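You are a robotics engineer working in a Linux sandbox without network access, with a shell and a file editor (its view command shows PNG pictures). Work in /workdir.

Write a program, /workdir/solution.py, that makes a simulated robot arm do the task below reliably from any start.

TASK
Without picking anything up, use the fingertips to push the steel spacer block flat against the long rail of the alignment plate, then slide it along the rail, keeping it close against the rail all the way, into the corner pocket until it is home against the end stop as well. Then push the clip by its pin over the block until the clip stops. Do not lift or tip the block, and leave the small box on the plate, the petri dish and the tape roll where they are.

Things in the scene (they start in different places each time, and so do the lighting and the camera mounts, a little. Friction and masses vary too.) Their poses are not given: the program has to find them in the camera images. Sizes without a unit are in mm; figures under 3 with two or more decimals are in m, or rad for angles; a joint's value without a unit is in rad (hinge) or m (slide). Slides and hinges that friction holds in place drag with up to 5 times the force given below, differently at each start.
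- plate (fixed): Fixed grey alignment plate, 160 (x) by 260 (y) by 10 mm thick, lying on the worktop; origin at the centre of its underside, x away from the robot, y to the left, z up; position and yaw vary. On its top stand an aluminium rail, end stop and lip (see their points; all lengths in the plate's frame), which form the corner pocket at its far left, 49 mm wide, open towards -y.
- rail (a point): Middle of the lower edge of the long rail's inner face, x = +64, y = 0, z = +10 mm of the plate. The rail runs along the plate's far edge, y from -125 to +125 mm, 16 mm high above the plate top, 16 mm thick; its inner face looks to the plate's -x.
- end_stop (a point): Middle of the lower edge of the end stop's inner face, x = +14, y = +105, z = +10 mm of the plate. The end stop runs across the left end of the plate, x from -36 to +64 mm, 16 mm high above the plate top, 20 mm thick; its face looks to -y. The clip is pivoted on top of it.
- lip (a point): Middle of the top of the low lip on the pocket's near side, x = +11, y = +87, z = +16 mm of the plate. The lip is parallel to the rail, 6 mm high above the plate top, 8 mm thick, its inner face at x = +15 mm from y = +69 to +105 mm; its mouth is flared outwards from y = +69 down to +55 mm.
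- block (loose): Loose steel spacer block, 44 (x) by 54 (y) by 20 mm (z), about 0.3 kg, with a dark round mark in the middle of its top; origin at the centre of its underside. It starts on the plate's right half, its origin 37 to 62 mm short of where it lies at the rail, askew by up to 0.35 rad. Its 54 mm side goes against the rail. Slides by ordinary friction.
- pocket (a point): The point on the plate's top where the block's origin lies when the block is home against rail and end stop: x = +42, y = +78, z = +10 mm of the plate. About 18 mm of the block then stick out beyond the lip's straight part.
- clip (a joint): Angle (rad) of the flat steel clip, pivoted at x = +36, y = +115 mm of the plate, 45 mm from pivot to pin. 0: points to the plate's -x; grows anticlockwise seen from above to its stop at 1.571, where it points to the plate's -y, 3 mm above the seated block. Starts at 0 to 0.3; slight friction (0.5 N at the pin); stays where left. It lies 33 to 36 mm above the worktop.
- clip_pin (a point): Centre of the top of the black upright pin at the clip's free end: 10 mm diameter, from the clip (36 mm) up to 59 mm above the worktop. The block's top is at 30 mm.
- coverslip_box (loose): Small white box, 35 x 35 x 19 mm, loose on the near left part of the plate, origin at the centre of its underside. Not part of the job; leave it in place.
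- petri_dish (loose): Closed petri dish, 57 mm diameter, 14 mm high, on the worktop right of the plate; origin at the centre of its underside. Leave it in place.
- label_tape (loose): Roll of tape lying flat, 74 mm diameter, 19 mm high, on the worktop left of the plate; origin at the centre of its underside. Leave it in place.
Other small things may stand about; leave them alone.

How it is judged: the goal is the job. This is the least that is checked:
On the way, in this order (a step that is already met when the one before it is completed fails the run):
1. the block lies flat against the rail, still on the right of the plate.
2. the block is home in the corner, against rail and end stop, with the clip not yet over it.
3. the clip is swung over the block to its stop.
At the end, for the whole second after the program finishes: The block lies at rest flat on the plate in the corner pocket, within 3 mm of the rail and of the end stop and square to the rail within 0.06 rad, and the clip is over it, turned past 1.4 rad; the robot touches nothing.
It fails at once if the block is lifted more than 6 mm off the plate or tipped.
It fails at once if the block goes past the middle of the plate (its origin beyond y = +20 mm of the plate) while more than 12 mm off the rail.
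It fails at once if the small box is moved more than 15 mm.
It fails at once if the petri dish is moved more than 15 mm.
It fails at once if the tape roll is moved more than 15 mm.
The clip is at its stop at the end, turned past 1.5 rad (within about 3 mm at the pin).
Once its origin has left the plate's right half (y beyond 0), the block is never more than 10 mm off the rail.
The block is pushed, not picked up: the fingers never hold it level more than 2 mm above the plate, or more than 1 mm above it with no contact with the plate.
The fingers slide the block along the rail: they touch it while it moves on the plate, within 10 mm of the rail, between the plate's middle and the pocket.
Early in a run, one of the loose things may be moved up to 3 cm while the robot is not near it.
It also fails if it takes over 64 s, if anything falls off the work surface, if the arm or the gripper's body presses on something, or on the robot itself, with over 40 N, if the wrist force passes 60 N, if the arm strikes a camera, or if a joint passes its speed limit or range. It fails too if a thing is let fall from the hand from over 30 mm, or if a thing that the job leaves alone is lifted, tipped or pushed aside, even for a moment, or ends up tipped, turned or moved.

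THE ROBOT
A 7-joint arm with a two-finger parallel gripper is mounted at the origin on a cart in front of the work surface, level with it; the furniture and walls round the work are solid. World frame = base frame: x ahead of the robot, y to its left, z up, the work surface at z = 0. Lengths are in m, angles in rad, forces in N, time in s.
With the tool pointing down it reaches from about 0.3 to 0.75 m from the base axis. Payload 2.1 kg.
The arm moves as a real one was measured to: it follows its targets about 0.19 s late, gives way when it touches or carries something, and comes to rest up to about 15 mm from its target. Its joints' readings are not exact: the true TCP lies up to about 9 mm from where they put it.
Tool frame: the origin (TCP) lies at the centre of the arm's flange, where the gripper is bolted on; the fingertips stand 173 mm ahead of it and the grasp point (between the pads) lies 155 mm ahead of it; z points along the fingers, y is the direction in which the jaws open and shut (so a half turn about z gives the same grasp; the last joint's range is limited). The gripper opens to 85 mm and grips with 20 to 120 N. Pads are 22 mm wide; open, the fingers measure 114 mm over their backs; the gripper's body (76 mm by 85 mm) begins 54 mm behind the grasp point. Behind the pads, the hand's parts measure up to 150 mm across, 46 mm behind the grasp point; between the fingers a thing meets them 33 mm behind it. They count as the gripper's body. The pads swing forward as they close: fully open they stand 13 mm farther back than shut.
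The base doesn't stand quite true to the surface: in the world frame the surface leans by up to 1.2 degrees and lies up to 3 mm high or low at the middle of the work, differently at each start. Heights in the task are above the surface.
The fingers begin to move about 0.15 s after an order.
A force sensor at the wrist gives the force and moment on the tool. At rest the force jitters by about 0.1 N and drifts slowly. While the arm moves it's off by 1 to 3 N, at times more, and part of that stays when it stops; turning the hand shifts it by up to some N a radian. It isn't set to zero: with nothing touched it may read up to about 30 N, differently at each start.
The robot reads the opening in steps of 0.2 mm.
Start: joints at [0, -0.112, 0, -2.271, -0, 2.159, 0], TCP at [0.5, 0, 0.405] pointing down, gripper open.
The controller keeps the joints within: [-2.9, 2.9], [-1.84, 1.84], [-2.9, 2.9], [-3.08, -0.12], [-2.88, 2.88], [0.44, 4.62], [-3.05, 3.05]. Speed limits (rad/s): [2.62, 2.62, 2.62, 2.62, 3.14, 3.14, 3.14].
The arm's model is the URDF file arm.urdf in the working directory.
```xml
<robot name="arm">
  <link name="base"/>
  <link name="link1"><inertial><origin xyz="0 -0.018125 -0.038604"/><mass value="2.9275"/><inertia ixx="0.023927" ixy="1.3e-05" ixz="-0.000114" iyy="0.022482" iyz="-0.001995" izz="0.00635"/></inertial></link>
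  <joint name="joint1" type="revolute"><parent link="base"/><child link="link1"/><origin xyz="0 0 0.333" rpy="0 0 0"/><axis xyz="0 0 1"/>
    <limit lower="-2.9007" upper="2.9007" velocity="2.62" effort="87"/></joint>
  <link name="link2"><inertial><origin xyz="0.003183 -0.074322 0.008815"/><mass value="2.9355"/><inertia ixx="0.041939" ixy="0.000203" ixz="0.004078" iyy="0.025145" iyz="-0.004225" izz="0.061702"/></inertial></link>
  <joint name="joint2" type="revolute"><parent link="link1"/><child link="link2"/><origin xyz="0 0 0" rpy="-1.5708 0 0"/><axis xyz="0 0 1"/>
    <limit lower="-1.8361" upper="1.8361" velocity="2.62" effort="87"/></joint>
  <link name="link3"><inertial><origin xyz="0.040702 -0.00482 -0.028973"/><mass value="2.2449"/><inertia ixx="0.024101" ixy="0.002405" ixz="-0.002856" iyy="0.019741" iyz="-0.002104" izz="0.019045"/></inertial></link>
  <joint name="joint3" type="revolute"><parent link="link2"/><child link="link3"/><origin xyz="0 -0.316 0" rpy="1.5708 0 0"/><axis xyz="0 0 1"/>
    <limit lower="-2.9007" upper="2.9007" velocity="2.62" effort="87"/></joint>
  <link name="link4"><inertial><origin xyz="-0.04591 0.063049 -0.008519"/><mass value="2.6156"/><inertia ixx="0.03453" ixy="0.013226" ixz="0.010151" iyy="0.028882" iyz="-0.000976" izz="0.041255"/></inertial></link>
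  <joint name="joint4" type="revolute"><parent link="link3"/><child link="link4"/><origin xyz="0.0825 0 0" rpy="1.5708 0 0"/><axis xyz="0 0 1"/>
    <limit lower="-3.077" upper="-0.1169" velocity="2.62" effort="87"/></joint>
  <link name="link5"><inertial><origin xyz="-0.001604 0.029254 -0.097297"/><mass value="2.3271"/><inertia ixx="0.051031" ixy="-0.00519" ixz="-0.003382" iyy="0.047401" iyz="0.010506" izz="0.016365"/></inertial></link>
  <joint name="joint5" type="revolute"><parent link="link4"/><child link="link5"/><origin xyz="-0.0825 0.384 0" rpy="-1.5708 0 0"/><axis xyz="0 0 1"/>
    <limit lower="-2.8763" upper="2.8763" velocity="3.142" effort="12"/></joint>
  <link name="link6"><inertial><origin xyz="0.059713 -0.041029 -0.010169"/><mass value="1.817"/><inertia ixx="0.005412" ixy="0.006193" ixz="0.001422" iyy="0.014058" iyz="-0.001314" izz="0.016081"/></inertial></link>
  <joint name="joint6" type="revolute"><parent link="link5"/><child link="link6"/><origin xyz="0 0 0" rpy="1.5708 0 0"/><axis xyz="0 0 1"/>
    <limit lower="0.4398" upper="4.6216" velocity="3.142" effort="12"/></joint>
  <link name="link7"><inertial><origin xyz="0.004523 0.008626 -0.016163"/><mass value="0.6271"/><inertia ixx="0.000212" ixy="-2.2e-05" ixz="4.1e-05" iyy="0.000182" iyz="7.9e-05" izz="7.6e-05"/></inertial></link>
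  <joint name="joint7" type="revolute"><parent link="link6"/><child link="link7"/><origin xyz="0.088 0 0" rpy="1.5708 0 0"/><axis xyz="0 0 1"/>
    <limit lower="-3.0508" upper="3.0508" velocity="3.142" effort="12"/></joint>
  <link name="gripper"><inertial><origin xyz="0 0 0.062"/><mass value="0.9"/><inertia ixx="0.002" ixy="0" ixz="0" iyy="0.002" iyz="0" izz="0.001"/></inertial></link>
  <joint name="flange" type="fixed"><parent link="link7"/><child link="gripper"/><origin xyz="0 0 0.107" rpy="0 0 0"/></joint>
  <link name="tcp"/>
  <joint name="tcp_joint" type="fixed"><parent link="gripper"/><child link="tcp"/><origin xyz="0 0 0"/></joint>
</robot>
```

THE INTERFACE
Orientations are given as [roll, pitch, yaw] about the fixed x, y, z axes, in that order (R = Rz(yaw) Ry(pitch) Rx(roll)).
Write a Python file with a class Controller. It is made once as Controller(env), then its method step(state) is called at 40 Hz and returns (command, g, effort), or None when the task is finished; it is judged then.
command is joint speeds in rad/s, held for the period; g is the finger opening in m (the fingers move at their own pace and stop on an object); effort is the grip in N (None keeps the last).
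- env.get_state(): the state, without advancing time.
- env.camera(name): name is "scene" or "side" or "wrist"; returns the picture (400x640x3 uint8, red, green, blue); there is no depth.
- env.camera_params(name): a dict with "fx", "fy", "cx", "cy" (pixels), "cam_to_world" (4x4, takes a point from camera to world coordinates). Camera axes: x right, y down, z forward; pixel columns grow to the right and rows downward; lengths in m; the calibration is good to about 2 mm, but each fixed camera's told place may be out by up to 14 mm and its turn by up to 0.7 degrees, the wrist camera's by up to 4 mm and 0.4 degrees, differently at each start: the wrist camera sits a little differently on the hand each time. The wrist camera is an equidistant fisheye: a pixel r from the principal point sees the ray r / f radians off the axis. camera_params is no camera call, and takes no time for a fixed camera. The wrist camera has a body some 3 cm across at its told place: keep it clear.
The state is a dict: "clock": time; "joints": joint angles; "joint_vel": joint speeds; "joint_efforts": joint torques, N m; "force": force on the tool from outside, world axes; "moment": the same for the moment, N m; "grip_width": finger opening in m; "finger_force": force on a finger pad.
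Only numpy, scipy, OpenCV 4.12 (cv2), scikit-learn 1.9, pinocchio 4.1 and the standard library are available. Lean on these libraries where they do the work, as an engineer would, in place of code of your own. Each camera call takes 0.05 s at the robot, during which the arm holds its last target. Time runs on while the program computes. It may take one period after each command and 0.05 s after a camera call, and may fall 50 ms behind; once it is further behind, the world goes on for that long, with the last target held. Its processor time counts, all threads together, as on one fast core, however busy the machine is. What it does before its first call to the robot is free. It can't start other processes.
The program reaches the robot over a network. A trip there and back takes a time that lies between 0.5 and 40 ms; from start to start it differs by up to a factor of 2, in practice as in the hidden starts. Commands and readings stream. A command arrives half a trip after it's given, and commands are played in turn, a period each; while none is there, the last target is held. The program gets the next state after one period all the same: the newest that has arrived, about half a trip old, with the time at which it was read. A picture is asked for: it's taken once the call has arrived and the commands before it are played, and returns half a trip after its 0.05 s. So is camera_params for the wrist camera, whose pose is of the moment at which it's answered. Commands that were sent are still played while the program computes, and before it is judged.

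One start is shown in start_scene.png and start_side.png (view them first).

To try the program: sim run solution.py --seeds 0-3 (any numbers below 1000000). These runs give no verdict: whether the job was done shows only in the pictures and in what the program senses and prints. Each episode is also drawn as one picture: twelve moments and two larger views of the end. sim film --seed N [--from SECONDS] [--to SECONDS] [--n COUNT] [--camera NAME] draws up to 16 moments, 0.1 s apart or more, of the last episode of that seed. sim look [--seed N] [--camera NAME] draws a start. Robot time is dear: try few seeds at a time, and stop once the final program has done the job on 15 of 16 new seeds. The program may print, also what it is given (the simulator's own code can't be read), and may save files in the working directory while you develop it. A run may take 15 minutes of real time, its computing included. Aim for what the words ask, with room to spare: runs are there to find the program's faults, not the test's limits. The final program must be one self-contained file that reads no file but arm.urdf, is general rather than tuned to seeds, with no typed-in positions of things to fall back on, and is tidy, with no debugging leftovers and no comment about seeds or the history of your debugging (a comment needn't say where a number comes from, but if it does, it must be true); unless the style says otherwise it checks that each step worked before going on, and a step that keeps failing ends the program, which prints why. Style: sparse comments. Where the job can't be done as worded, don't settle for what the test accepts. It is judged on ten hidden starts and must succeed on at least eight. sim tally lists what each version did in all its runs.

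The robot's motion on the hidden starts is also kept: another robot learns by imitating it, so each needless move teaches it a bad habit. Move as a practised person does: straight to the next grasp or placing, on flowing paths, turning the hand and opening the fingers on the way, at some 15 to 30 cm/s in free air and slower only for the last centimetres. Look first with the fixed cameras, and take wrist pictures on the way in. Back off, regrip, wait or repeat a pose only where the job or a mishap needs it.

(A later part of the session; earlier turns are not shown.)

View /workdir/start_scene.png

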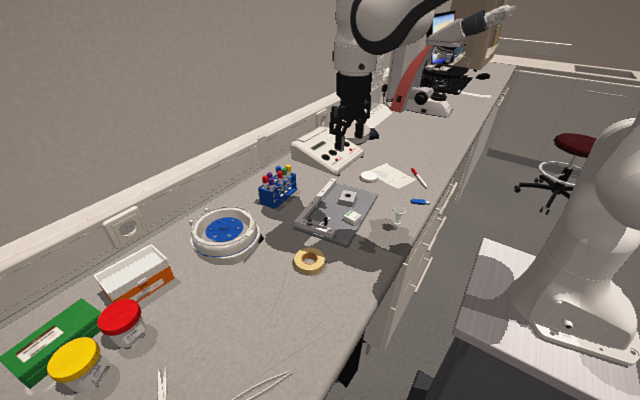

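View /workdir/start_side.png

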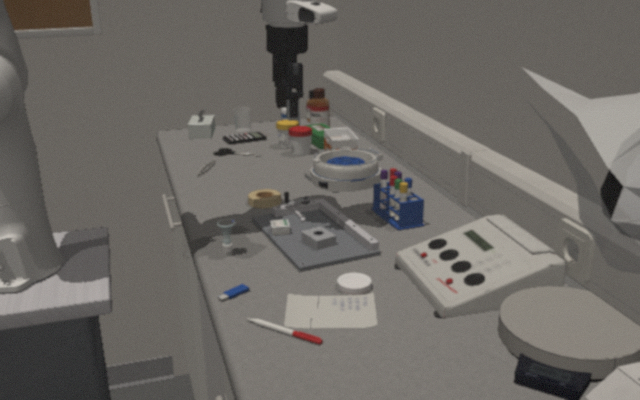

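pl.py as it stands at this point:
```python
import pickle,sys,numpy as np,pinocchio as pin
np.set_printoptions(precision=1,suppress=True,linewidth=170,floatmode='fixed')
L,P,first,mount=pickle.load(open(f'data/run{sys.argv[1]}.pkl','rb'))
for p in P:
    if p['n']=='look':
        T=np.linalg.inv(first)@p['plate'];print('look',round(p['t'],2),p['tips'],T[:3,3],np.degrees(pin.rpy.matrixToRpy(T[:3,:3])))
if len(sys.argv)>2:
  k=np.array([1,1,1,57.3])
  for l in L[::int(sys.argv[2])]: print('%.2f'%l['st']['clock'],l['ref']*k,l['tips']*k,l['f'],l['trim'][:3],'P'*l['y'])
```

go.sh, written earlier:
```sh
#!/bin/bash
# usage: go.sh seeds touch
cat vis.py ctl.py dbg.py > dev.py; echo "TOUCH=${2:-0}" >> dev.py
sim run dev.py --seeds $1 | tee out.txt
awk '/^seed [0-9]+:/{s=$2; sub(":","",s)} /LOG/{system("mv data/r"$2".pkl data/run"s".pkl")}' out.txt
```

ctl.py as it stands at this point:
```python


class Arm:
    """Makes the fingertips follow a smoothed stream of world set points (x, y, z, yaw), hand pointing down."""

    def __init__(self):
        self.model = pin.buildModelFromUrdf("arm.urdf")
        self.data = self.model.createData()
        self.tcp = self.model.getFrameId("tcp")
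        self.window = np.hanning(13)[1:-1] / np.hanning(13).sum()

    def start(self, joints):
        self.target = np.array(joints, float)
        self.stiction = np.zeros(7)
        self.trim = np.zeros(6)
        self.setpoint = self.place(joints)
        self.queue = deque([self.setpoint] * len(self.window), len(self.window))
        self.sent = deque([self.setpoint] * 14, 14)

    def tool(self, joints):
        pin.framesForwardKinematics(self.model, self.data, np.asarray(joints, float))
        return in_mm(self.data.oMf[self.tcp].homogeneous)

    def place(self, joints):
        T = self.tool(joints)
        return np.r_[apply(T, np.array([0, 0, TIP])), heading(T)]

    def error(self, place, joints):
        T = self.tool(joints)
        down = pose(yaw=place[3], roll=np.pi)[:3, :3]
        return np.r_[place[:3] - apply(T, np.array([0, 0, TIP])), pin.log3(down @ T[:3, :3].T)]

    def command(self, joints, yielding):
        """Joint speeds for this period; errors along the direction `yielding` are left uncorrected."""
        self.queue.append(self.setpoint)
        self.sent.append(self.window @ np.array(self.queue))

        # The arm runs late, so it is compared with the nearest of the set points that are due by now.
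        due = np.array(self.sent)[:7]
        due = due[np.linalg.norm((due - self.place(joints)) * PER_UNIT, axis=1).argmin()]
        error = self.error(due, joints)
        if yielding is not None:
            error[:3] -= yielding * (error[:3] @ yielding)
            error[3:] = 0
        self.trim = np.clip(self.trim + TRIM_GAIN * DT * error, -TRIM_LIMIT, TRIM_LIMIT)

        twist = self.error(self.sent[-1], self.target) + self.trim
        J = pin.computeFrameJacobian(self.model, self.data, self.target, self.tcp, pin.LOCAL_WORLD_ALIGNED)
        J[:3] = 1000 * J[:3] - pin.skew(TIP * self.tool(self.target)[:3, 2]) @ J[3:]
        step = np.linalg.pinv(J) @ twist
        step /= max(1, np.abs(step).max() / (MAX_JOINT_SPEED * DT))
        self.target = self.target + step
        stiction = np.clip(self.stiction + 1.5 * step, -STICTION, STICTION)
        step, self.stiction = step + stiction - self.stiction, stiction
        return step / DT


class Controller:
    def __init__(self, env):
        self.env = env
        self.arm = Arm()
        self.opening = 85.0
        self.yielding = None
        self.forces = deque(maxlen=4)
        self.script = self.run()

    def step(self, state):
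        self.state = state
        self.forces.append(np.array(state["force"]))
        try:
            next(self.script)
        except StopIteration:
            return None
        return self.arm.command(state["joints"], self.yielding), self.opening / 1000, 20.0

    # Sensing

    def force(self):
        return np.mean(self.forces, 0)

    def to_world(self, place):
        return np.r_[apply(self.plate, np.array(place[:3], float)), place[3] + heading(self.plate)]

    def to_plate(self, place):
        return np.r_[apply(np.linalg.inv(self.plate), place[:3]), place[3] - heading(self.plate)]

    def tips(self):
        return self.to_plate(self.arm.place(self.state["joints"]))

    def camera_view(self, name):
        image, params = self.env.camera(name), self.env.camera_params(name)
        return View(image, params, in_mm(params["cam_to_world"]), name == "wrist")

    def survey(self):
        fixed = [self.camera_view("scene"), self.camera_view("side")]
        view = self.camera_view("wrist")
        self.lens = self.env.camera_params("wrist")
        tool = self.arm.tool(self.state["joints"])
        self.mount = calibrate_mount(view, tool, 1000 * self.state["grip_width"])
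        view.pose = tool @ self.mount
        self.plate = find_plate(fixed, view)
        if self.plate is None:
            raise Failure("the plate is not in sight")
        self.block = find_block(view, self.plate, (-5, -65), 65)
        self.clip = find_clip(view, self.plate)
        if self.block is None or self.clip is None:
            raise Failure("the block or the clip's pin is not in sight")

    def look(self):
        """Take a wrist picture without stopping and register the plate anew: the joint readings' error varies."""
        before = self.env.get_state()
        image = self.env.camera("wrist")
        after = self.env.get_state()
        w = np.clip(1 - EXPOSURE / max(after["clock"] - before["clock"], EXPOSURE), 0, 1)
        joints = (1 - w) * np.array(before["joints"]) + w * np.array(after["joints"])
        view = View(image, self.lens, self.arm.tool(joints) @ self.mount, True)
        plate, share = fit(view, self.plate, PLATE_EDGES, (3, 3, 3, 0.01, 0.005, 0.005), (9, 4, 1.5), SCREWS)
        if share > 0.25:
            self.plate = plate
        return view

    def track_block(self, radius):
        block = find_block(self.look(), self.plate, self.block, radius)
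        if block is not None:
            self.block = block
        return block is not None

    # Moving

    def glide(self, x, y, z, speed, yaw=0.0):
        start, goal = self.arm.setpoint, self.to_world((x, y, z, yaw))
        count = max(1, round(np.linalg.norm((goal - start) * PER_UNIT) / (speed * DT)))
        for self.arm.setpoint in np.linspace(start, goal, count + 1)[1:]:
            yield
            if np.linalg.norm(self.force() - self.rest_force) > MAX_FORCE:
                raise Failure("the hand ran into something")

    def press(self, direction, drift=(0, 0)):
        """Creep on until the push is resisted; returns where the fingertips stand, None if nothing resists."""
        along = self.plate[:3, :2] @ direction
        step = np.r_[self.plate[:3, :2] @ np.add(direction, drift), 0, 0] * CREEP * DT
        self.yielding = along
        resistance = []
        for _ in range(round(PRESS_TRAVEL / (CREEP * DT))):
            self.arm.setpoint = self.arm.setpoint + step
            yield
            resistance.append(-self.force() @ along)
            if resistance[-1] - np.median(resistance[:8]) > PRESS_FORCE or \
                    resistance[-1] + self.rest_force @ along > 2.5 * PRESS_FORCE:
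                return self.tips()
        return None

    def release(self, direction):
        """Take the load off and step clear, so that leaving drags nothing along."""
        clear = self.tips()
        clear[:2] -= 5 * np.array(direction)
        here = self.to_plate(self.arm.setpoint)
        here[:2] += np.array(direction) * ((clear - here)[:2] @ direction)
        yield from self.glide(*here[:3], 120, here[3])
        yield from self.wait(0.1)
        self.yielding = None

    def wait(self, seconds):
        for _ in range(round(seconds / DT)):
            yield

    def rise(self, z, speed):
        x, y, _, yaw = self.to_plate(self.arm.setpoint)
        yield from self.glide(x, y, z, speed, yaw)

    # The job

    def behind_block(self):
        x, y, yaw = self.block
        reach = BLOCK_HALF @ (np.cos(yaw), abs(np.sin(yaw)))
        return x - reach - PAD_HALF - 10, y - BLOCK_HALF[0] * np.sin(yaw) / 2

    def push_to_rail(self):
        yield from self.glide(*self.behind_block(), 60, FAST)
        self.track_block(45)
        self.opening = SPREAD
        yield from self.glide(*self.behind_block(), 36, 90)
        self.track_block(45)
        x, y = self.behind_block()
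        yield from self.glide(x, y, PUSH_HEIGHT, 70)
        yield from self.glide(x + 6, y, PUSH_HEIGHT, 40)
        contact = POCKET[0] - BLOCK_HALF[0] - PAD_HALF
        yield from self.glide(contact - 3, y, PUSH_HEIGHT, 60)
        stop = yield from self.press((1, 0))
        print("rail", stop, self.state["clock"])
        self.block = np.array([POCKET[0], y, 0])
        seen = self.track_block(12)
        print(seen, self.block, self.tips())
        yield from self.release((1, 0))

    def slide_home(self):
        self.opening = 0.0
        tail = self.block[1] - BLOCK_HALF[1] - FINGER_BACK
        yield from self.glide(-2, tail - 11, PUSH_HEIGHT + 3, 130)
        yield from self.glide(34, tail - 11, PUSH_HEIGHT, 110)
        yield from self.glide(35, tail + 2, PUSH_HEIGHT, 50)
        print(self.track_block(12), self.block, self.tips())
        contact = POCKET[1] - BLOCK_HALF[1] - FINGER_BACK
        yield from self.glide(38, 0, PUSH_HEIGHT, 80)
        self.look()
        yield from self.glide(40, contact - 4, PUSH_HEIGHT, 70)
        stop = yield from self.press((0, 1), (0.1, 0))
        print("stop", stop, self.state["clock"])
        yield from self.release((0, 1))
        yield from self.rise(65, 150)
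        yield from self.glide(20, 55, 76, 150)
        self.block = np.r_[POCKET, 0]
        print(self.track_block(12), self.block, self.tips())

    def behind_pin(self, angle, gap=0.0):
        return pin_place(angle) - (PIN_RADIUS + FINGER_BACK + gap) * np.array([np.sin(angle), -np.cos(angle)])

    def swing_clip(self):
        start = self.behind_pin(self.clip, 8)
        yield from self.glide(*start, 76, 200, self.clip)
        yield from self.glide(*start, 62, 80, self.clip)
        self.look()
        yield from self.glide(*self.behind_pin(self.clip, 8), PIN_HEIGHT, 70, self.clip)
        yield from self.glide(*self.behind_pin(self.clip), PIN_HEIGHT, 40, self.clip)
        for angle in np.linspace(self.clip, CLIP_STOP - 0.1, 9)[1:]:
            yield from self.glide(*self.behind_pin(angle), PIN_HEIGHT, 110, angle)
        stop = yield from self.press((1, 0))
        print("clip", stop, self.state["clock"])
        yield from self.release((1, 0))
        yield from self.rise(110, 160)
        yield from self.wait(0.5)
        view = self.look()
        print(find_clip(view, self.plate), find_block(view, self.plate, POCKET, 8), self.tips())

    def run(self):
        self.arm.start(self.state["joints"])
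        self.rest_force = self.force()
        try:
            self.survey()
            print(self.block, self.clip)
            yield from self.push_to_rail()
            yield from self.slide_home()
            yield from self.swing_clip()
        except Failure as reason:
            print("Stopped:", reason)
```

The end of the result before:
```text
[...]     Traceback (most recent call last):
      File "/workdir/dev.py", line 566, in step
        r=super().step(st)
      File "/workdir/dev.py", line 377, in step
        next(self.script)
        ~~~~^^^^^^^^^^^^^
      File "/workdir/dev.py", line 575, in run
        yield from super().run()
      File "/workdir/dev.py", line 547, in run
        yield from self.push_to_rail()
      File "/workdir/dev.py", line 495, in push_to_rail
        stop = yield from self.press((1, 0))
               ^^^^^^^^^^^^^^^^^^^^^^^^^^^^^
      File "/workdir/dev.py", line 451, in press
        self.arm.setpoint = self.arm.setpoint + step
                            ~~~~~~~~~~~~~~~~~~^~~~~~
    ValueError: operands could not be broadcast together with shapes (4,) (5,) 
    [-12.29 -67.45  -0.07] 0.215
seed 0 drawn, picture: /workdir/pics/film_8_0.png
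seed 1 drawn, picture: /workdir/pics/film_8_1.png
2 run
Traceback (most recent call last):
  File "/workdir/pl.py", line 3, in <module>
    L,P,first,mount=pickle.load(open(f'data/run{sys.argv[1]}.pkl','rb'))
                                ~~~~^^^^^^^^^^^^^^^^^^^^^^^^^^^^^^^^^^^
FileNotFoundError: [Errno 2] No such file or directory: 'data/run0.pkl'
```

```bash
cd /workdir; sed -i 's/np.add(direction, drift), 0, 0\]/np.add(direction, drift), 0]/' ctl.py; ./go.sh 0 1; python3 pl.py 0 4
```

```text
seed 0: ran (17.65 s, 0.37 s of it while the program computed)
  peaks (forces smoothed over 0.04 s; joint_speed as a share of its limit): {'wrist_N': 7.22, 'joint_speed': 0.38}
  printed:
    [  4.27 -59.45   0.12] 0.10999999999999999
    rail [  8.39 -60.85  18.19  -0.  ] 3.5917
    True [ 42.13 -61.25  -0.  ] [  8.23 -60.33  17.88  -0.  ]
    True [ 41.99 -64.23  -0.05] [  21.99 -111.35   27.6     0.  ]
    stop [41.8  37.62 20.78 -0.  ] 7.9417
    True [38.27 78.03  0.03] [38.16 34.86 40.48  0.  ]
    clip [-0.47 80.45 44.4   1.11] 11.1333
    1.4149999999999998 None [ -0.92  70.36 107.85   1.48]
    touch [[12.2, 1.6], [12.2, 2.7], [12.2, 2.9], [12.2, 3.3], [12.2, 3.8], [12.2, 4.5], [12.2, 4.9]]
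    [-24.92 -49.98  12.16   1.  ]
    LOG 2200129126
seed 0 drawn, picture: /workdir/pics/film_9_0.png
1 run
look 1.12 [-40.7 -31.6 137.4  -0.1] [-2.0  2.1 -3.3] [-0.0 -0.2  0.4]
look 1.48 [-39.7 -60.9  73.7  -0.0] [-3.5  4.6 -3.2] [-0.1 -0.2  0.3]
look 3.59 [  8.2 -60.3  17.9  -0.0] [-3.4  4.1 -2.8] [ 0.0 -0.3  0.4]
look 4.9 [  22.0 -111.3   27.6    0.0] [-5.6  2.6 -3.8] [-0.2 -0.2  0.4]
look 6.3 [ 35.0 -29.4  18.9  -0.0] [-2.2  3.7 -2.3] [-0.0 -0.3  0.4]
look 8.77 [38.2 34.9 40.5  0.0] [ 0.8  3.1 -0.9] [-0.0 -0.5  0.2]
look 9.43 [ -1.2 107.5  72.2   0.1] [4.5 4.8 0.6] [ 0.1 -0.6  0.1]
look 12.28 [ -0.9  70.4 107.9   1.5] [2.7 5.3 0.3] [ 0.2 -0.7  0.0]
look 13.88 [-21.8 -46.1  15.2   1.0] [2.7 5.3 0.3] [ 0.2 -0.7  0.0]
look 15.74 [-24.9 -50.0  12.2   1.0] [2.7 5.3 0.3] [ 0.2 -0.7  0.0]
0.00 [-38.7  13.2 230.9 -15.9] [-38.7  13.3 230.9 -15.9] [0.0 0.0 0.0] [0.0 0.0 0.0] 
0.47 [-38.8  11.1 225.9 -15.5] [-38.7  13.3 230.9 -15.9] [-0.1  0.1  0.0] [-0.0  0.0  0.0] 
0.57 [-39.2   3.4 208.1 -13.8] [-38.8  13.3 230.6 -15.9] [-0.1  0.2 -0.0] [ 0.0 -0.0  0.0] 
0.67 [-39.6  -6.5 185.4 -11.7] [-38.7  12.2 227.1 -15.3] [-0.1  1.3  1.8] [ 0.1 -0.1  0.1] 
0.77 [-40.0 -16.4 162.6  -9.6] [-37.6   6.9 215.5 -13.9] [-2.0  0.9  2.9] [-0.2 -0.4 -0.0] 
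0.87 [-40.4 -26.2 139.8  -7.4] [-38.0  -2.5 195.4 -12.2] [-0.9  0.0 -0.1] [-0.7 -0.2  0.5] 
0.97 [-40.8 -36.1 117.0  -5.3] [-39.9 -13.6 170.8 -10.4] [-2.5 -0.3 -1.0] [-0.9  0.0  0.8] 
1.07 [-41.3 -46.0  94.2  -3.2] [-42.1 -24.5 145.9  -8.6] [-0.8  2.3 -0.1] [-0.6  0.2  0.4] 
1.23 [-39.8 -57.3  75.5  -1.5] [-41.4 -43.4 111.3  -5.4] [-0.9  0.6 -0.9] [-0.1  1.0  1.0] 
1.33 [-40.5 -61.9  59.5  -0.4] [-42.7 -50.6  93.7  -3.9] [-2.9  1.2 -1.0] [0.7 1.7 1.1] 
1.43 [-41.2 -61.9  49.7  -0.2] [-41.8 -56.2  80.2  -2.2] [-1.6 -0.5 -0.4] [1.4 2.1 1.1] 
1.67 [-40.4 -63.8  40.5   0.0] [-39.6 -64.0  53.7  -0.0] [-1.7  0.1 -0.8] [1.7 2.2 1.6] 
1.77 [-41.1 -63.0  32.4   0.1] [-39.3 -63.8  48.4   0.2] [-1.9  1.4 -0.7] [1.7 2.0 1.9] 
1.87 [-41.7 -62.1  25.4   0.0] [-38.8 -63.2  44.5   0.3] [-1.7  0.6  0.4] [1.5 1.7 2.0] 
1.97 [-40.7 -61.4  20.8   0.0] [-39.1 -62.3  39.1   0.3] [-1.5  0.1  0.2] [1.2 1.3 1.9] 
2.07 [-37.0 -61.3  20.0   0.0] [-39.7 -61.5  32.1   0.3] [-2.0  0.3 -0.4] [0.9 0.7 2.1] 
2.17 [-31.7 -61.3  20.0   0.0] [-39.3 -61.4  26.2   0.2] [-2.6  0.9 -0.7] [0.4 0.2 2.2] 
2.27 [-25.7 -61.3  20.0   0.0] [-37.7 -60.8  23.7   0.2] [-2.5  1.0  0.1] [-0.2 -0.2  1.8] 
2.37 [-19.6 -61.3  20.0   0.0] [-33.7 -60.6  23.7   0.3] [-2.7  1.1 -0.4] [-0.0 -0.4  0.7] 
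2.47 [-13.6 -61.3  20.0   0.0] [-28.9 -60.8  23.8   0.3] [-2.8  1.4  0.3] [-0.0 -0.6 -0.5] 
2.57 [ -7.6 -61.3  20.0   0.0] [-24.0 -61.1  23.2   0.2] [-2.9  0.9  1.0] [-0.0 -0.7 -1.5] 
2.67 [ -1.5 -61.3  20.0   0.0] [-19.0 -61.6  22.4   0.1] [-3.2  1.0  0.8] [-0.0 -0.7 -2.3] 
2.77 [  4.1 -61.3  20.0   0.0] [-13.6 -62.3  21.6   0.0] [-2.2  1.6  0.2] [-0.1 -0.5 -2.9] P
2.87 [  7.6 -61.3  20.0   0.0] [ -7.6 -62.7  21.0  -0.0] [-3.2  0.2  1.2] [-0.2 -0.1 -3.2] P
2.97 [  9.8 -61.3  20.0   0.0] [ -1.5 -62.4  20.3  -0.0] [-2.4  0.8  1.5] [-0.3  0.2 -3.4] P
3.07 [ 12.0 -61.3  20.0   0.0] [  3.3 -61.8  19.4   0.0] [-2.6  1.0  1.0] [-0.3  0.4 -3.4] P
3.17 [ 14.2 -61.3  20.0   0.0] [  6.6 -61.3  18.5   0.0] [-3.2  0.8  0.3] [-0.3  0.5 -3.0] P
3.27 [ 16.4 -61.3  20.0   0.0] [  8.4 -60.9  18.0  -0.0] [-4.4 -0.1  1.5] [-0.3  0.4 -2.5] P
3.37 [ 18.6 -61.3  20.0   0.0] [  8.4 -60.9  18.1  -0.1] [-6.2 -1.1  1.8] [-0.3  0.3 -1.9] P
3.47 [ 20.8 -61.3  20.0   0.0] [  8.4 -60.8  18.1  -0.1] [-6.9 -0.5  1.5] [-0.3  0.2 -1.3] P
3.57 [ 23.0 -61.3  20.0   0.0] [  8.4 -60.8  18.2  -0.1] [-7.7 -0.8  1.7] [-0.2  0.0 -0.8] P
3.73 [ 23.4 -60.8  19.7  -0.1] [  8.2 -60.3  17.9  -0.3] [-9.0 -0.5  1.7] [-0.2 -0.1 -0.2] P
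3.83 [ 15.8 -60.8  19.7  -0.1] [  8.2 -60.3  17.9  -0.3] [-8.9 -0.4  1.5] [-0.2 -0.2  0.3] P
3.92 [  6.0 -60.9  19.7  -0.1] [  8.1 -60.5  17.9  -0.3] [-7.2  1.3  0.4] [ 0.9 -0.0  0.8] 
4.03 [  3.0 -63.7  19.9  -0.1] [  7.9 -60.5  17.8  -0.3] [-4.6  2.3  0.9] [3.5 0.6 1.4] 
4.12 [  1.9 -74.1  20.5  -0.1] [  7.9 -60.8  17.8  -0.3] [-4.5  1.8  0.4] [3.7 0.6 2.0] 
4.22 [  0.6 -87.3  21.3  -0.1] [  7.9 -63.4  18.2  -0.3] [-4.6  1.7 -0.2] [3.6 1.0 2.5] 
4.33 [  -0.7 -100.5   22.2   -0.0] [  7.2 -70.9  18.9  -0.3] [-2.6  2.1 -0.2] [2.3 1.1 2.9] 
4.42 [   0.7 -110.8   22.6   -0.0] [  5.6 -83.1  20.8  -0.3] [-2.7  1.5 -0.3] [0.9 0.4 3.1] 
4.53 [   9.1 -113.7   22.1   -0.0] [  2.7 -97.5  22.9  -0.3] [-1.2  1.6 -0.7] [-0.1  0.0  3.0] 
4.62 [  20.2 -113.7   21.2    0.0] [   0.8 -109.9   25.1   -0.4] [-2.4 -1.0 -0.1] [-0.6 -0.0  2.4] 
4.72 [  30.0 -113.1   20.3    0.0] [   4.0 -115.3   26.8   -0.5] [-2.6  0.0  0.1] [-0.6  0.4  1.3] 
4.83 [  34.1 -109.8   20.0    0.0] [  12.2 -114.6   27.5   -0.1] [-2.2  0.5 -0.6] [-0.8  0.8 -0.2] 
5.08 [  37.0 -103.2   20.6    0.0] [  33.7 -105.1   22.7    0.6] [-2.2 -0.0 -0.2] [-0.6  0.3 -1.7] 
5.17 [ 37.3 -97.0  20.6   0.0] [  35.5 -103.7   20.1    0.7] [-2.6 -0.6  0.4] [ 0.1 -1.0 -1.8] 
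5.28 [ 37.3 -89.4  20.6   0.0] [  35.4 -103.1   18.7    0.5] [-2.4 -0.8  0.7] [ 0.6 -1.1 -1.3] 
5.38 [ 37.4 -81.4  20.5   0.0] [  35.9 -100.9   18.5    0.3] [-3.2 -0.5  0.5] [ 1.0 -0.9 -0.7] 
5.47 [ 37.5 -73.5  20.5   0.0] [ 37.8 -96.2  18.4   0.2] [-3.5 -0.7  0.4] [ 1.1 -0.9  0.0] 
5.58 [ 37.5 -65.5  20.4   0.0] [ 40.4 -89.0  18.2   0.1] [-3.4 -0.3  0.8] [ 0.5 -1.2  0.7] 
5.67 [ 37.6 -57.6  20.4   0.0] [ 42.9 -80.7  17.7   0.1] [-2.1 -0.3  0.9] [-0.8 -1.8  1.5] 
5.78 [ 37.6 -49.7  20.3   0.0] [ 44.1 -72.1  17.7   0.0] [-2.8 -0.9  0.6] [-2.7 -2.2  2.3] 
5.88 [ 37.7 -41.7  20.3   0.0] [ 44.0 -63.5  18.0  -0.0] [-1.7 -0.6  0.1] [-4.6 -2.7  3.1] 
5.97 [ 37.8 -33.8  20.2   0.0] [ 43.3 -54.9  18.6  -0.1] [-1.5 -0.4  0.1] [-6.3 -3.3  3.7] 
6.08 [ 37.8 -25.8  20.2   0.0] [ 42.1 -46.6  19.2  -0.1] [-1.7  0.8 -0.1] [-7.7 -3.7  4.1] 
6.17 [ 37.9 -17.9  20.1   0.0] [ 40.5 -38.5  19.7  -0.2] [-2.4  0.0  0.6] [-8.8 -3.8  4.3] 
6.28 [37.9 -9.9 20.1  0.0] [ 38.8 -30.3  20.2  -0.2] [-2.8  0.2 -0.3] [-9.3 -3.8  4.4] 
6.44 [34.7 -3.2 18.6 -0.0] [ 33.2 -17.8  19.3  -0.2] [-2.4  0.9 -0.9] [-9.2 -3.5  4.2] 
6.54 [35.5  4.2 18.7 -0.0] [ 32.4 -11.6  19.7  -0.1] [-2.8 -0.2 -0.5] [-8.7 -3.4  3.9] 
6.64 [36.6 11.3 19.0 -0.0] [32.3 -6.2 19.8 -0.1] [-1.8 -0.7 -0.2] [-8.0 -3.3  3.6] 
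6.74 [37.7 18.3 19.4 -0.0] [33.0 -0.0 20.0 -0.1] [-2.2 -0.1  0.0] [-7.4 -3.1  3.2] 
6.84 [38.9 25.4 19.7 -0.0] [34.2  7.3 20.1 -0.1] [-1.8 -0.6  0.4] [-6.9 -2.8  2.8] P
6.94 [39.8 31.4 19.9 -0.0] [36.0 15.0 20.2 -0.0] [-2.0  0.2  0.5] [-6.5 -2.7  2.4] P
7.04 [40.2 34.7 20.0 -0.0] [37.9 22.4 20.4  0.0] [-2.0 -0.2  0.7] [-6.3 -2.7  2.2] P
7.14 [40.4 36.9 20.0  0.0] [39.4 28.8 20.4  0.0] [-1.8  0.6  1.6] [-6.2 -2.7  2.0] P
7.24 [40.7 39.1 20.0  0.0] [40.4 33.0 20.5  0.0] [-1.5  0.4  0.5] [-6.3 -2.7  1.8] P
7.34 [40.9 41.3 20.0  0.0] [40.8 35.1 20.6  0.0] [-1.5 -0.6  0.9] [-6.4 -2.7  1.6] P
7.44 [41.1 43.5 20.0  0.0] [41.0 36.3 20.6 -0.0] [-2.0  0.0  0.7] [-6.6 -2.8  1.5] P
7.54 [41.3 45.7 20.0  0.0] [41.5 37.1 20.7 -0.1] [-0.9 -0.7  0.3] [-6.8 -2.8  1.3] P
7.64 [41.5 47.9 20.0  0.0] [41.8 37.4 20.7 -0.1] [-1.4 -1.8  0.3] [-7.1 -2.9  1.1] P
7.74 [41.8 50.1 20.0  0.0] [41.8 37.5 20.7 -0.1] [-1.6 -3.1  0.4] [-7.3 -3.0  0.8] P
7.84 [42.0 52.3 20.0  0.0] [41.8 37.6 20.8 -0.2] [-1.5 -4.2  0.5] [-7.5 -3.1  0.6] P
7.94 [42.2 54.5 20.0  0.0] [41.8 37.6 20.8 -0.2] [-1.7 -5.0  0.7] [-7.6 -3.1  0.4] P
8.04 [42.4 53.6 20.0  0.0] [41.8 37.7 20.8 -0.2] [-2.0 -6.0  0.7] [-7.7 -3.1  0.1] P
8.14 [42.4 44.7 20.0  0.0] [41.8 37.7 20.8 -0.2] [-1.9 -5.9  1.1] [-7.7 -3.1 -0.1] P
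8.24 [42.4 35.3 20.0  0.0] [41.7 37.4 20.8 -0.3] [-1.2 -2.0  1.2] [-7.9 -2.0 -0.4] 
8.34 [42.4 32.7 23.3  0.0] [41.6 36.9 20.8 -0.3] [-2.1  0.9  0.4] [-8.4  0.6 -0.6] 
8.44 [42.4 32.6 35.0  0.0] [41.4 35.9 20.8 -0.2] [-2.4  0.7  0.0] [-8.2  0.9 -0.9] 
8.54 [42.4 32.6 50.0  0.0] [41.6 35.0 21.8 -0.1] [-1.8  0.8 -0.9] [-7.9  1.0 -1.2] 
8.64 [40.2 34.8 62.8  0.0] [41.5 34.4 27.4  0.0] [-2.7 -0.5 -1.5] [-7.5  0.5 -1.2] 
8.74 [32.4 42.6 69.9  0.0] [41.5 34.0 38.7  0.1] [-0.6  0.2  0.2] [-7.2  0.1 -1.4] 
8.90 [19.9 54.3 72.8  0.3] [35.4 38.1 56.4  0.5] [-2.0 -0.0  0.4] [-6.2 -0.5 -1.0] 
9.00 [12.0 70.3 74.8  1.3] [32.2 42.8 63.6  0.6] [-2.0 -0.3  1.1] [-5.6 -1.2 -0.1] 
9.10 [ 5.2 89.3 75.2  2.7] [25.9 50.3 67.4  0.8] [-2.7 -0.2  0.1] [-5.7 -1.8  0.9] 
9.20 [ -1.6 108.6  75.5   4.1] [18.4 63.4 70.0  1.5] [-2.2 -1.2 -0.6] [-6.3 -2.5  2.1] 
9.30 [ -8.0 126.8  75.4   5.5] [11.3 82.1 72.1  2.7] [-2.7 -0.2 -0.7] [-6.9 -3.3  3.1] 
9.40 [-11.4 136.4  71.6   6.2] [  4.3 103.6  73.6   3.9] [-3.8  1.0  1.8] [-7.8 -4.0  3.8] 
9.56 [-15.3 136.0  62.4   6.4] [-10.7 131.4  72.5   5.4] [-2.4  2.1 -0.0] [-8.5 -4.8  4.1] 
9.66 [-14.2 136.4  55.2   6.4] [-16.8 138.9  70.2   5.8] [-2.6  1.0  1.2] [-8.3 -5.7  3.8] 
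9.76 [-12.6 136.8  48.7   6.3] [-21.1 138.8  65.4   5.8] [-2.8  0.9  0.2] [-6.8 -6.3  3.8] 
9.86 [-11.6 135.2  45.3   6.3] [-21.3 136.4  61.4   5.8] [-3.9  0.8 -0.0] [-4.8 -6.2  4.0] 
9.96 [-11.2 131.4  45.0   6.6] [-19.2 134.3  57.8   5.9] [-3.3  1.2 -0.3] [-3.5 -5.5  4.0] 
10.06 [-11.5 126.7  45.0   9.9] [-18.8 132.0  54.2   6.0] [-2.4  1.8 -0.1] [-2.3 -4.0  3.1] 
10.16 [-12.4 121.3  45.0  16.0] [-17.9 129.5  51.8   7.0] [-3.3  2.2 -0.4] [-0.7 -2.5  1.3] 
10.26 [-12.8 115.8  45.0  22.5] [-17.3 128.2  50.3  10.2] [-6.5  4.0  1.5] [ 1.1 -2.2 -0.4] 
10.36 [-12.6 110.2  45.0  29.0] [-17.3 126.4  49.2  15.4] [-7.0  2.8  2.0] [ 2.9 -2.6 -1.7] 
10.46 [-11.7 104.8  45.0  35.5] [-17.2 122.0  47.9  21.2] [-7.7  3.5  1.9] [ 4.6 -3.3 -2.7] 
10.56 [-10.3  99.4  45.0  42.0] [-16.4 115.2  46.7  27.2] [-8.1  2.4  2.9] [ 6.0 -3.8 -3.3] 
10.66 [-8.2 94.3 45.0 48.5] [-14.6 107.2  45.6  33.1] [-8.4  0.5  3.5] [ 6.9 -3.7 -3.6] 
10.76 [-5.6 89.4 45.0 55.0] [-11.9  99.5  45.0  39.1] [-10.7   0.5   4.0] [ 7.3 -3.3 -3.7] 
10.86 [-2.4 84.9 45.0 61.5] [-8.8 93.1 44.7 45.3] [-11.2  -0.2   2.4] [ 7.2 -2.6 -3.6] 
10.96 [ 1.2 80.7 45.0 68.0] [-5.8 87.9 44.5 51.8] [-9.9 -0.6  2.1] [ 6.9 -1.9 -3.5] 
11.06 [ 5.3 77.0 45.0 74.5] [-2.8 83.4 44.5 58.6] [-11.0  -1.0   2.6] [ 6.5 -1.2 -3.3] 
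11.16 [ 9.5 73.9 45.0 80.7] [ 0.3 79.5 44.4 65.5] [-13.2  -1.0   1.7] [ 6.3 -0.5 -3.2] P
11.26 [ 7.9 72.3 45.0 84.0] [ 3.7 76.0 44.3 72.3] [-13.6  -3.8   2.4] [ 6.1  0.1 -3.0] P
11.36 [-1.1 72.2 45.0 84.3] [ 7.1 73.1 44.1 78.1] [-12.8  -4.2   2.7] [ 6.0  0.6 -2.7] P
11.46 [-5.3 72.2 46.9 84.3] [ 7.9 72.1 44.1 81.5] [-12.1  -4.5   0.7] [ 6.3  1.2 -2.5] 
11.56 [-5.5 72.2 57.4 84.3] [ 7.3 71.9 43.9 82.9] [-11.1  -4.5   0.4] [ 6.4  1.4 -2.2] 
11.66 [-5.5 72.2 73.4 84.3] [ 6.6 72.3 43.7 83.6] [-10.8  -4.9   0.1] [ 5.8  1.3 -1.8] 
11.76 [-5.5 72.2 89.7 84.3] [ 6.2 72.8 46.7 84.2] [-10.8  -5.0  -0.7] [ 3.1  0.4 -1.8] 
11.86 [ -5.5  72.2 104.1  84.3] [ 5.7 72.3 56.5 84.7] [-12.0  -5.0  -0.3] [-0.1 -0.7 -1.9] 
11.96 [ -5.5  72.2 109.7  84.3] [ 5.4 71.5 72.2 84.9] [-9.5 -5.4 -0.7] [-3.3 -1.5 -1.5] 
12.06 [ -5.5  72.2 110.0  84.3] [ 4.3 70.6 89.3 84.9] [-10.2  -3.9   0.0] [-6.4 -2.0 -1.3] 
12.16 [ -5.5  72.2 110.0  84.3] [  2.2  70.2 101.8  84.9] [-10.3  -4.5   0.3] [-9.0 -2.2 -1.2] 
12.26 [ -5.5  72.2 110.0  84.3] [ -1.6  70.5 107.2  84.7] [-10.5  -3.7   0.7] [-10.8  -2.1  -0.8] 
12.43 [ -4.0  69.3 109.2  83.8] [ -7.5  71.5 106.6  84.6] [-11.1  -3.9  -0.1] [-10.4  -1.7   0.0] 
12.53 [ -6.6  54.9 103.2  80.6] [ -9.8  71.7 105.2  84.4] [-10.8  -3.5  -0.2] [-8.9 -1.3  1.4] 
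12.62 [-10.4  33.1  94.2  75.8] [-10.5  68.9 105.0  83.4] [-10.6  -2.9   0.5] [-7.0 -1.0  2.8] 
12.72 [-14.3  10.9  85.1  70.8] [-12.4  57.4 104.7  80.6] [-10.6  -2.9   1.0] [-5.1 -1.1  3.0] 
12.82 [-18.2 -11.2  76.0  65.9] [-15.2  37.0 102.4  76.5] [-10.6  -2.7   0.5] [-3.5 -0.1  1.9] 
12.93 [-22.0 -33.0  66.8  61.1] [-19.1  12.6  96.6  72.0] [-10.2  -4.1   0.1] [-2.0  1.2 -0.5] 
13.03 [-24.6 -47.4  57.4  57.9] [-23.1 -11.5  87.4  67.2] [-9.6 -4.7  0.4] [-0.7  3.2 -3.3] 
13.12 [-25.0 -50.0  47.3  57.3] [-26.6 -32.8  76.1  62.7] [-10.1  -2.8   1.8] [ 0.5  5.2 -5.7] 
13.22 [-25.0 -50.0  37.2  57.3] [-28.1 -46.9  63.3  59.7] [-10.0  -3.6   0.4] [ 1.7  6.5 -7.1] 
13.32 [-25.0 -50.0  27.6  57.3] [-27.0 -50.2  49.9  58.3] [-8.5 -3.2  0.1] [ 2.4  6.9 -7.5] 
13.43 [-25.0 -50.0  22.5  57.3] [-24.8 -47.9  37.1  57.5] [-8.2 -1.0  1.0] [ 2.7  6.6 -7.5] 
13.53 [-25.0 -50.0  22.0  57.3] [-22.9 -44.7  26.1  57.0] [-9.1 -0.6 -0.6] [ 2.6  5.3 -7.5] 
13.62 [-25.0 -50.0  22.0  57.3] [-21.8 -42.6  18.4  56.7] [-9.4 -1.0 -0.9] [ 2.3  3.1 -6.9] 
13.72 [-25.0 -50.0  22.0  57.3] [-21.6 -42.6  15.1  56.6] [-9.3 -1.0 -0.2] [ 1.9  0.7 -5.1] 
13.82 [-25.0 -50.0  22.0  57.3] [-21.7 -44.7  15.0  56.7] [-9.4 -1.3  0.2] [ 1.5 -1.4 -3.0] 
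13.99 [-25.0 -50.0  21.9  57.3] [-22.5 -48.9  15.8  56.9] [-9.3 -1.3  0.9] [ 0.8 -2.4 -2.5] P
14.09 [-25.0 -50.0  21.3  57.3] [-22.6 -50.4  16.5  56.9] [-9.2 -1.1  0.4] [ 0.1 -2.6 -2.5] P
14.19 [-25.0 -50.0  20.2  57.3] [-22.6 -51.4  17.0  56.9] [-8.9 -1.4  0.3] [-0.7 -2.5 -2.5] P
14.29 [-25.0 -50.0  19.0  57.3] [-22.8 -52.0  17.0  56.9] [-8.8 -1.1  0.2] [-1.5 -2.2 -2.5] P
14.39 [-25.1 -50.0  17.8  57.3] [-23.0 -52.0  16.9  56.9] [-8.8 -1.3  0.2] [-2.3 -1.8 -2.5] P
14.49 [-25.1 -50.0  16.6  57.3] [-23.8 -51.6  16.4  56.9] [-8.7 -1.3  0.3] [-3.0 -1.4 -2.5] P
14.59 [-25.1 -50.0  15.4  57.3] [-25.2 -50.7  15.4  57.0] [-8.6 -1.3 -0.0] [-3.2 -1.1 -2.5] P
14.69 [-25.1 -49.9  14.2  57.3] [-26.8 -49.4  14.1  57.0] [-8.9 -1.4  0.2] [-2.9 -1.0 -2.5] P
14.79 [-25.1 -49.9  13.0  57.3] [-27.9 -48.5  12.9  57.0] [-9.1 -1.4  0.3] [-2.1 -1.1 -2.5] P
14.89 [-25.1 -49.9  11.8  57.3] [-27.7 -48.4  12.3  57.0] [-10.6  -0.7   3.7] [-1.2 -1.4 -2.5] P
14.99 [-25.2 -49.9  10.6  57.3] [-26.8 -48.8  12.6  57.0] [-9.0 -1.4  0.2] [-0.4 -1.6 -2.5] P
15.09 [-25.2 -49.9   9.4  57.3] [-25.6 -49.4  12.8  57.0] [-9.2 -1.1  0.5] [-0.2 -1.7 -2.5] P
15.19 [-25.2 -49.9   8.2  57.3] [-25.1 -49.8  12.4  57.0] [-8.7 -1.2  0.4] [-0.1 -1.8 -2.5] P
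15.29 [-25.2 -49.9   7.0  57.3] [-24.9 -50.0  12.2  57.0] [-10.5  -0.4   3.0] [-0.1 -1.8 -2.5] P
15.39 [-25.2 -49.9   5.8  57.3] [-24.9 -50.0  12.2  57.0] [-10.6  -0.9   3.7] [-0.2 -1.8 -2.5] P
15.49 [-25.2 -49.9   4.6  57.3] [-24.9 -50.0  12.2  57.0] [-10.6  -0.7   3.9] [-0.3 -1.8 -2.5] P
15.59 [-25.3 -49.9   3.4  57.3] [-24.9 -50.0  12.2  57.0] [-10.9  -0.6   5.0] [-0.4 -1.8 -2.5] P
15.69 [-25.3 -49.9   2.2  57.3] [-24.9 -50.0  12.2  57.0] [-11.0  -0.6   5.4] [-0.4 -1.8 -2.5] P
15.85 [-25.3 -49.8   1.6  57.3] [-24.9 -50.0  12.2  57.0] [-11.1  -0.2   6.8] [-0.5 -1.8 -2.5] P
15.95 [-25.3 -49.8   5.9  57.3] [-24.9 -50.0  12.1  57.0] [-11.1  -0.2   7.0] [-0.6 -1.8 -2.5] P
16.05 [-25.3 -49.8  15.3  57.3] [-24.9 -50.0  12.2  57.0] [-11.8  -0.1   6.5] [-0.6 -1.8 -2.5] P
16.15 [-25.3 -49.8  25.2  57.3] [-24.9 -50.0  12.2  57.0] [-11.2  -0.3   4.3] [-0.7 -1.8 -2.5] P
16.25 [-25.3 -49.8  35.1  57.3] [-24.8 -50.0  12.5  57.0] [-8.9 -1.8 -0.2] [-0.9 -1.8 -2.5] P
```

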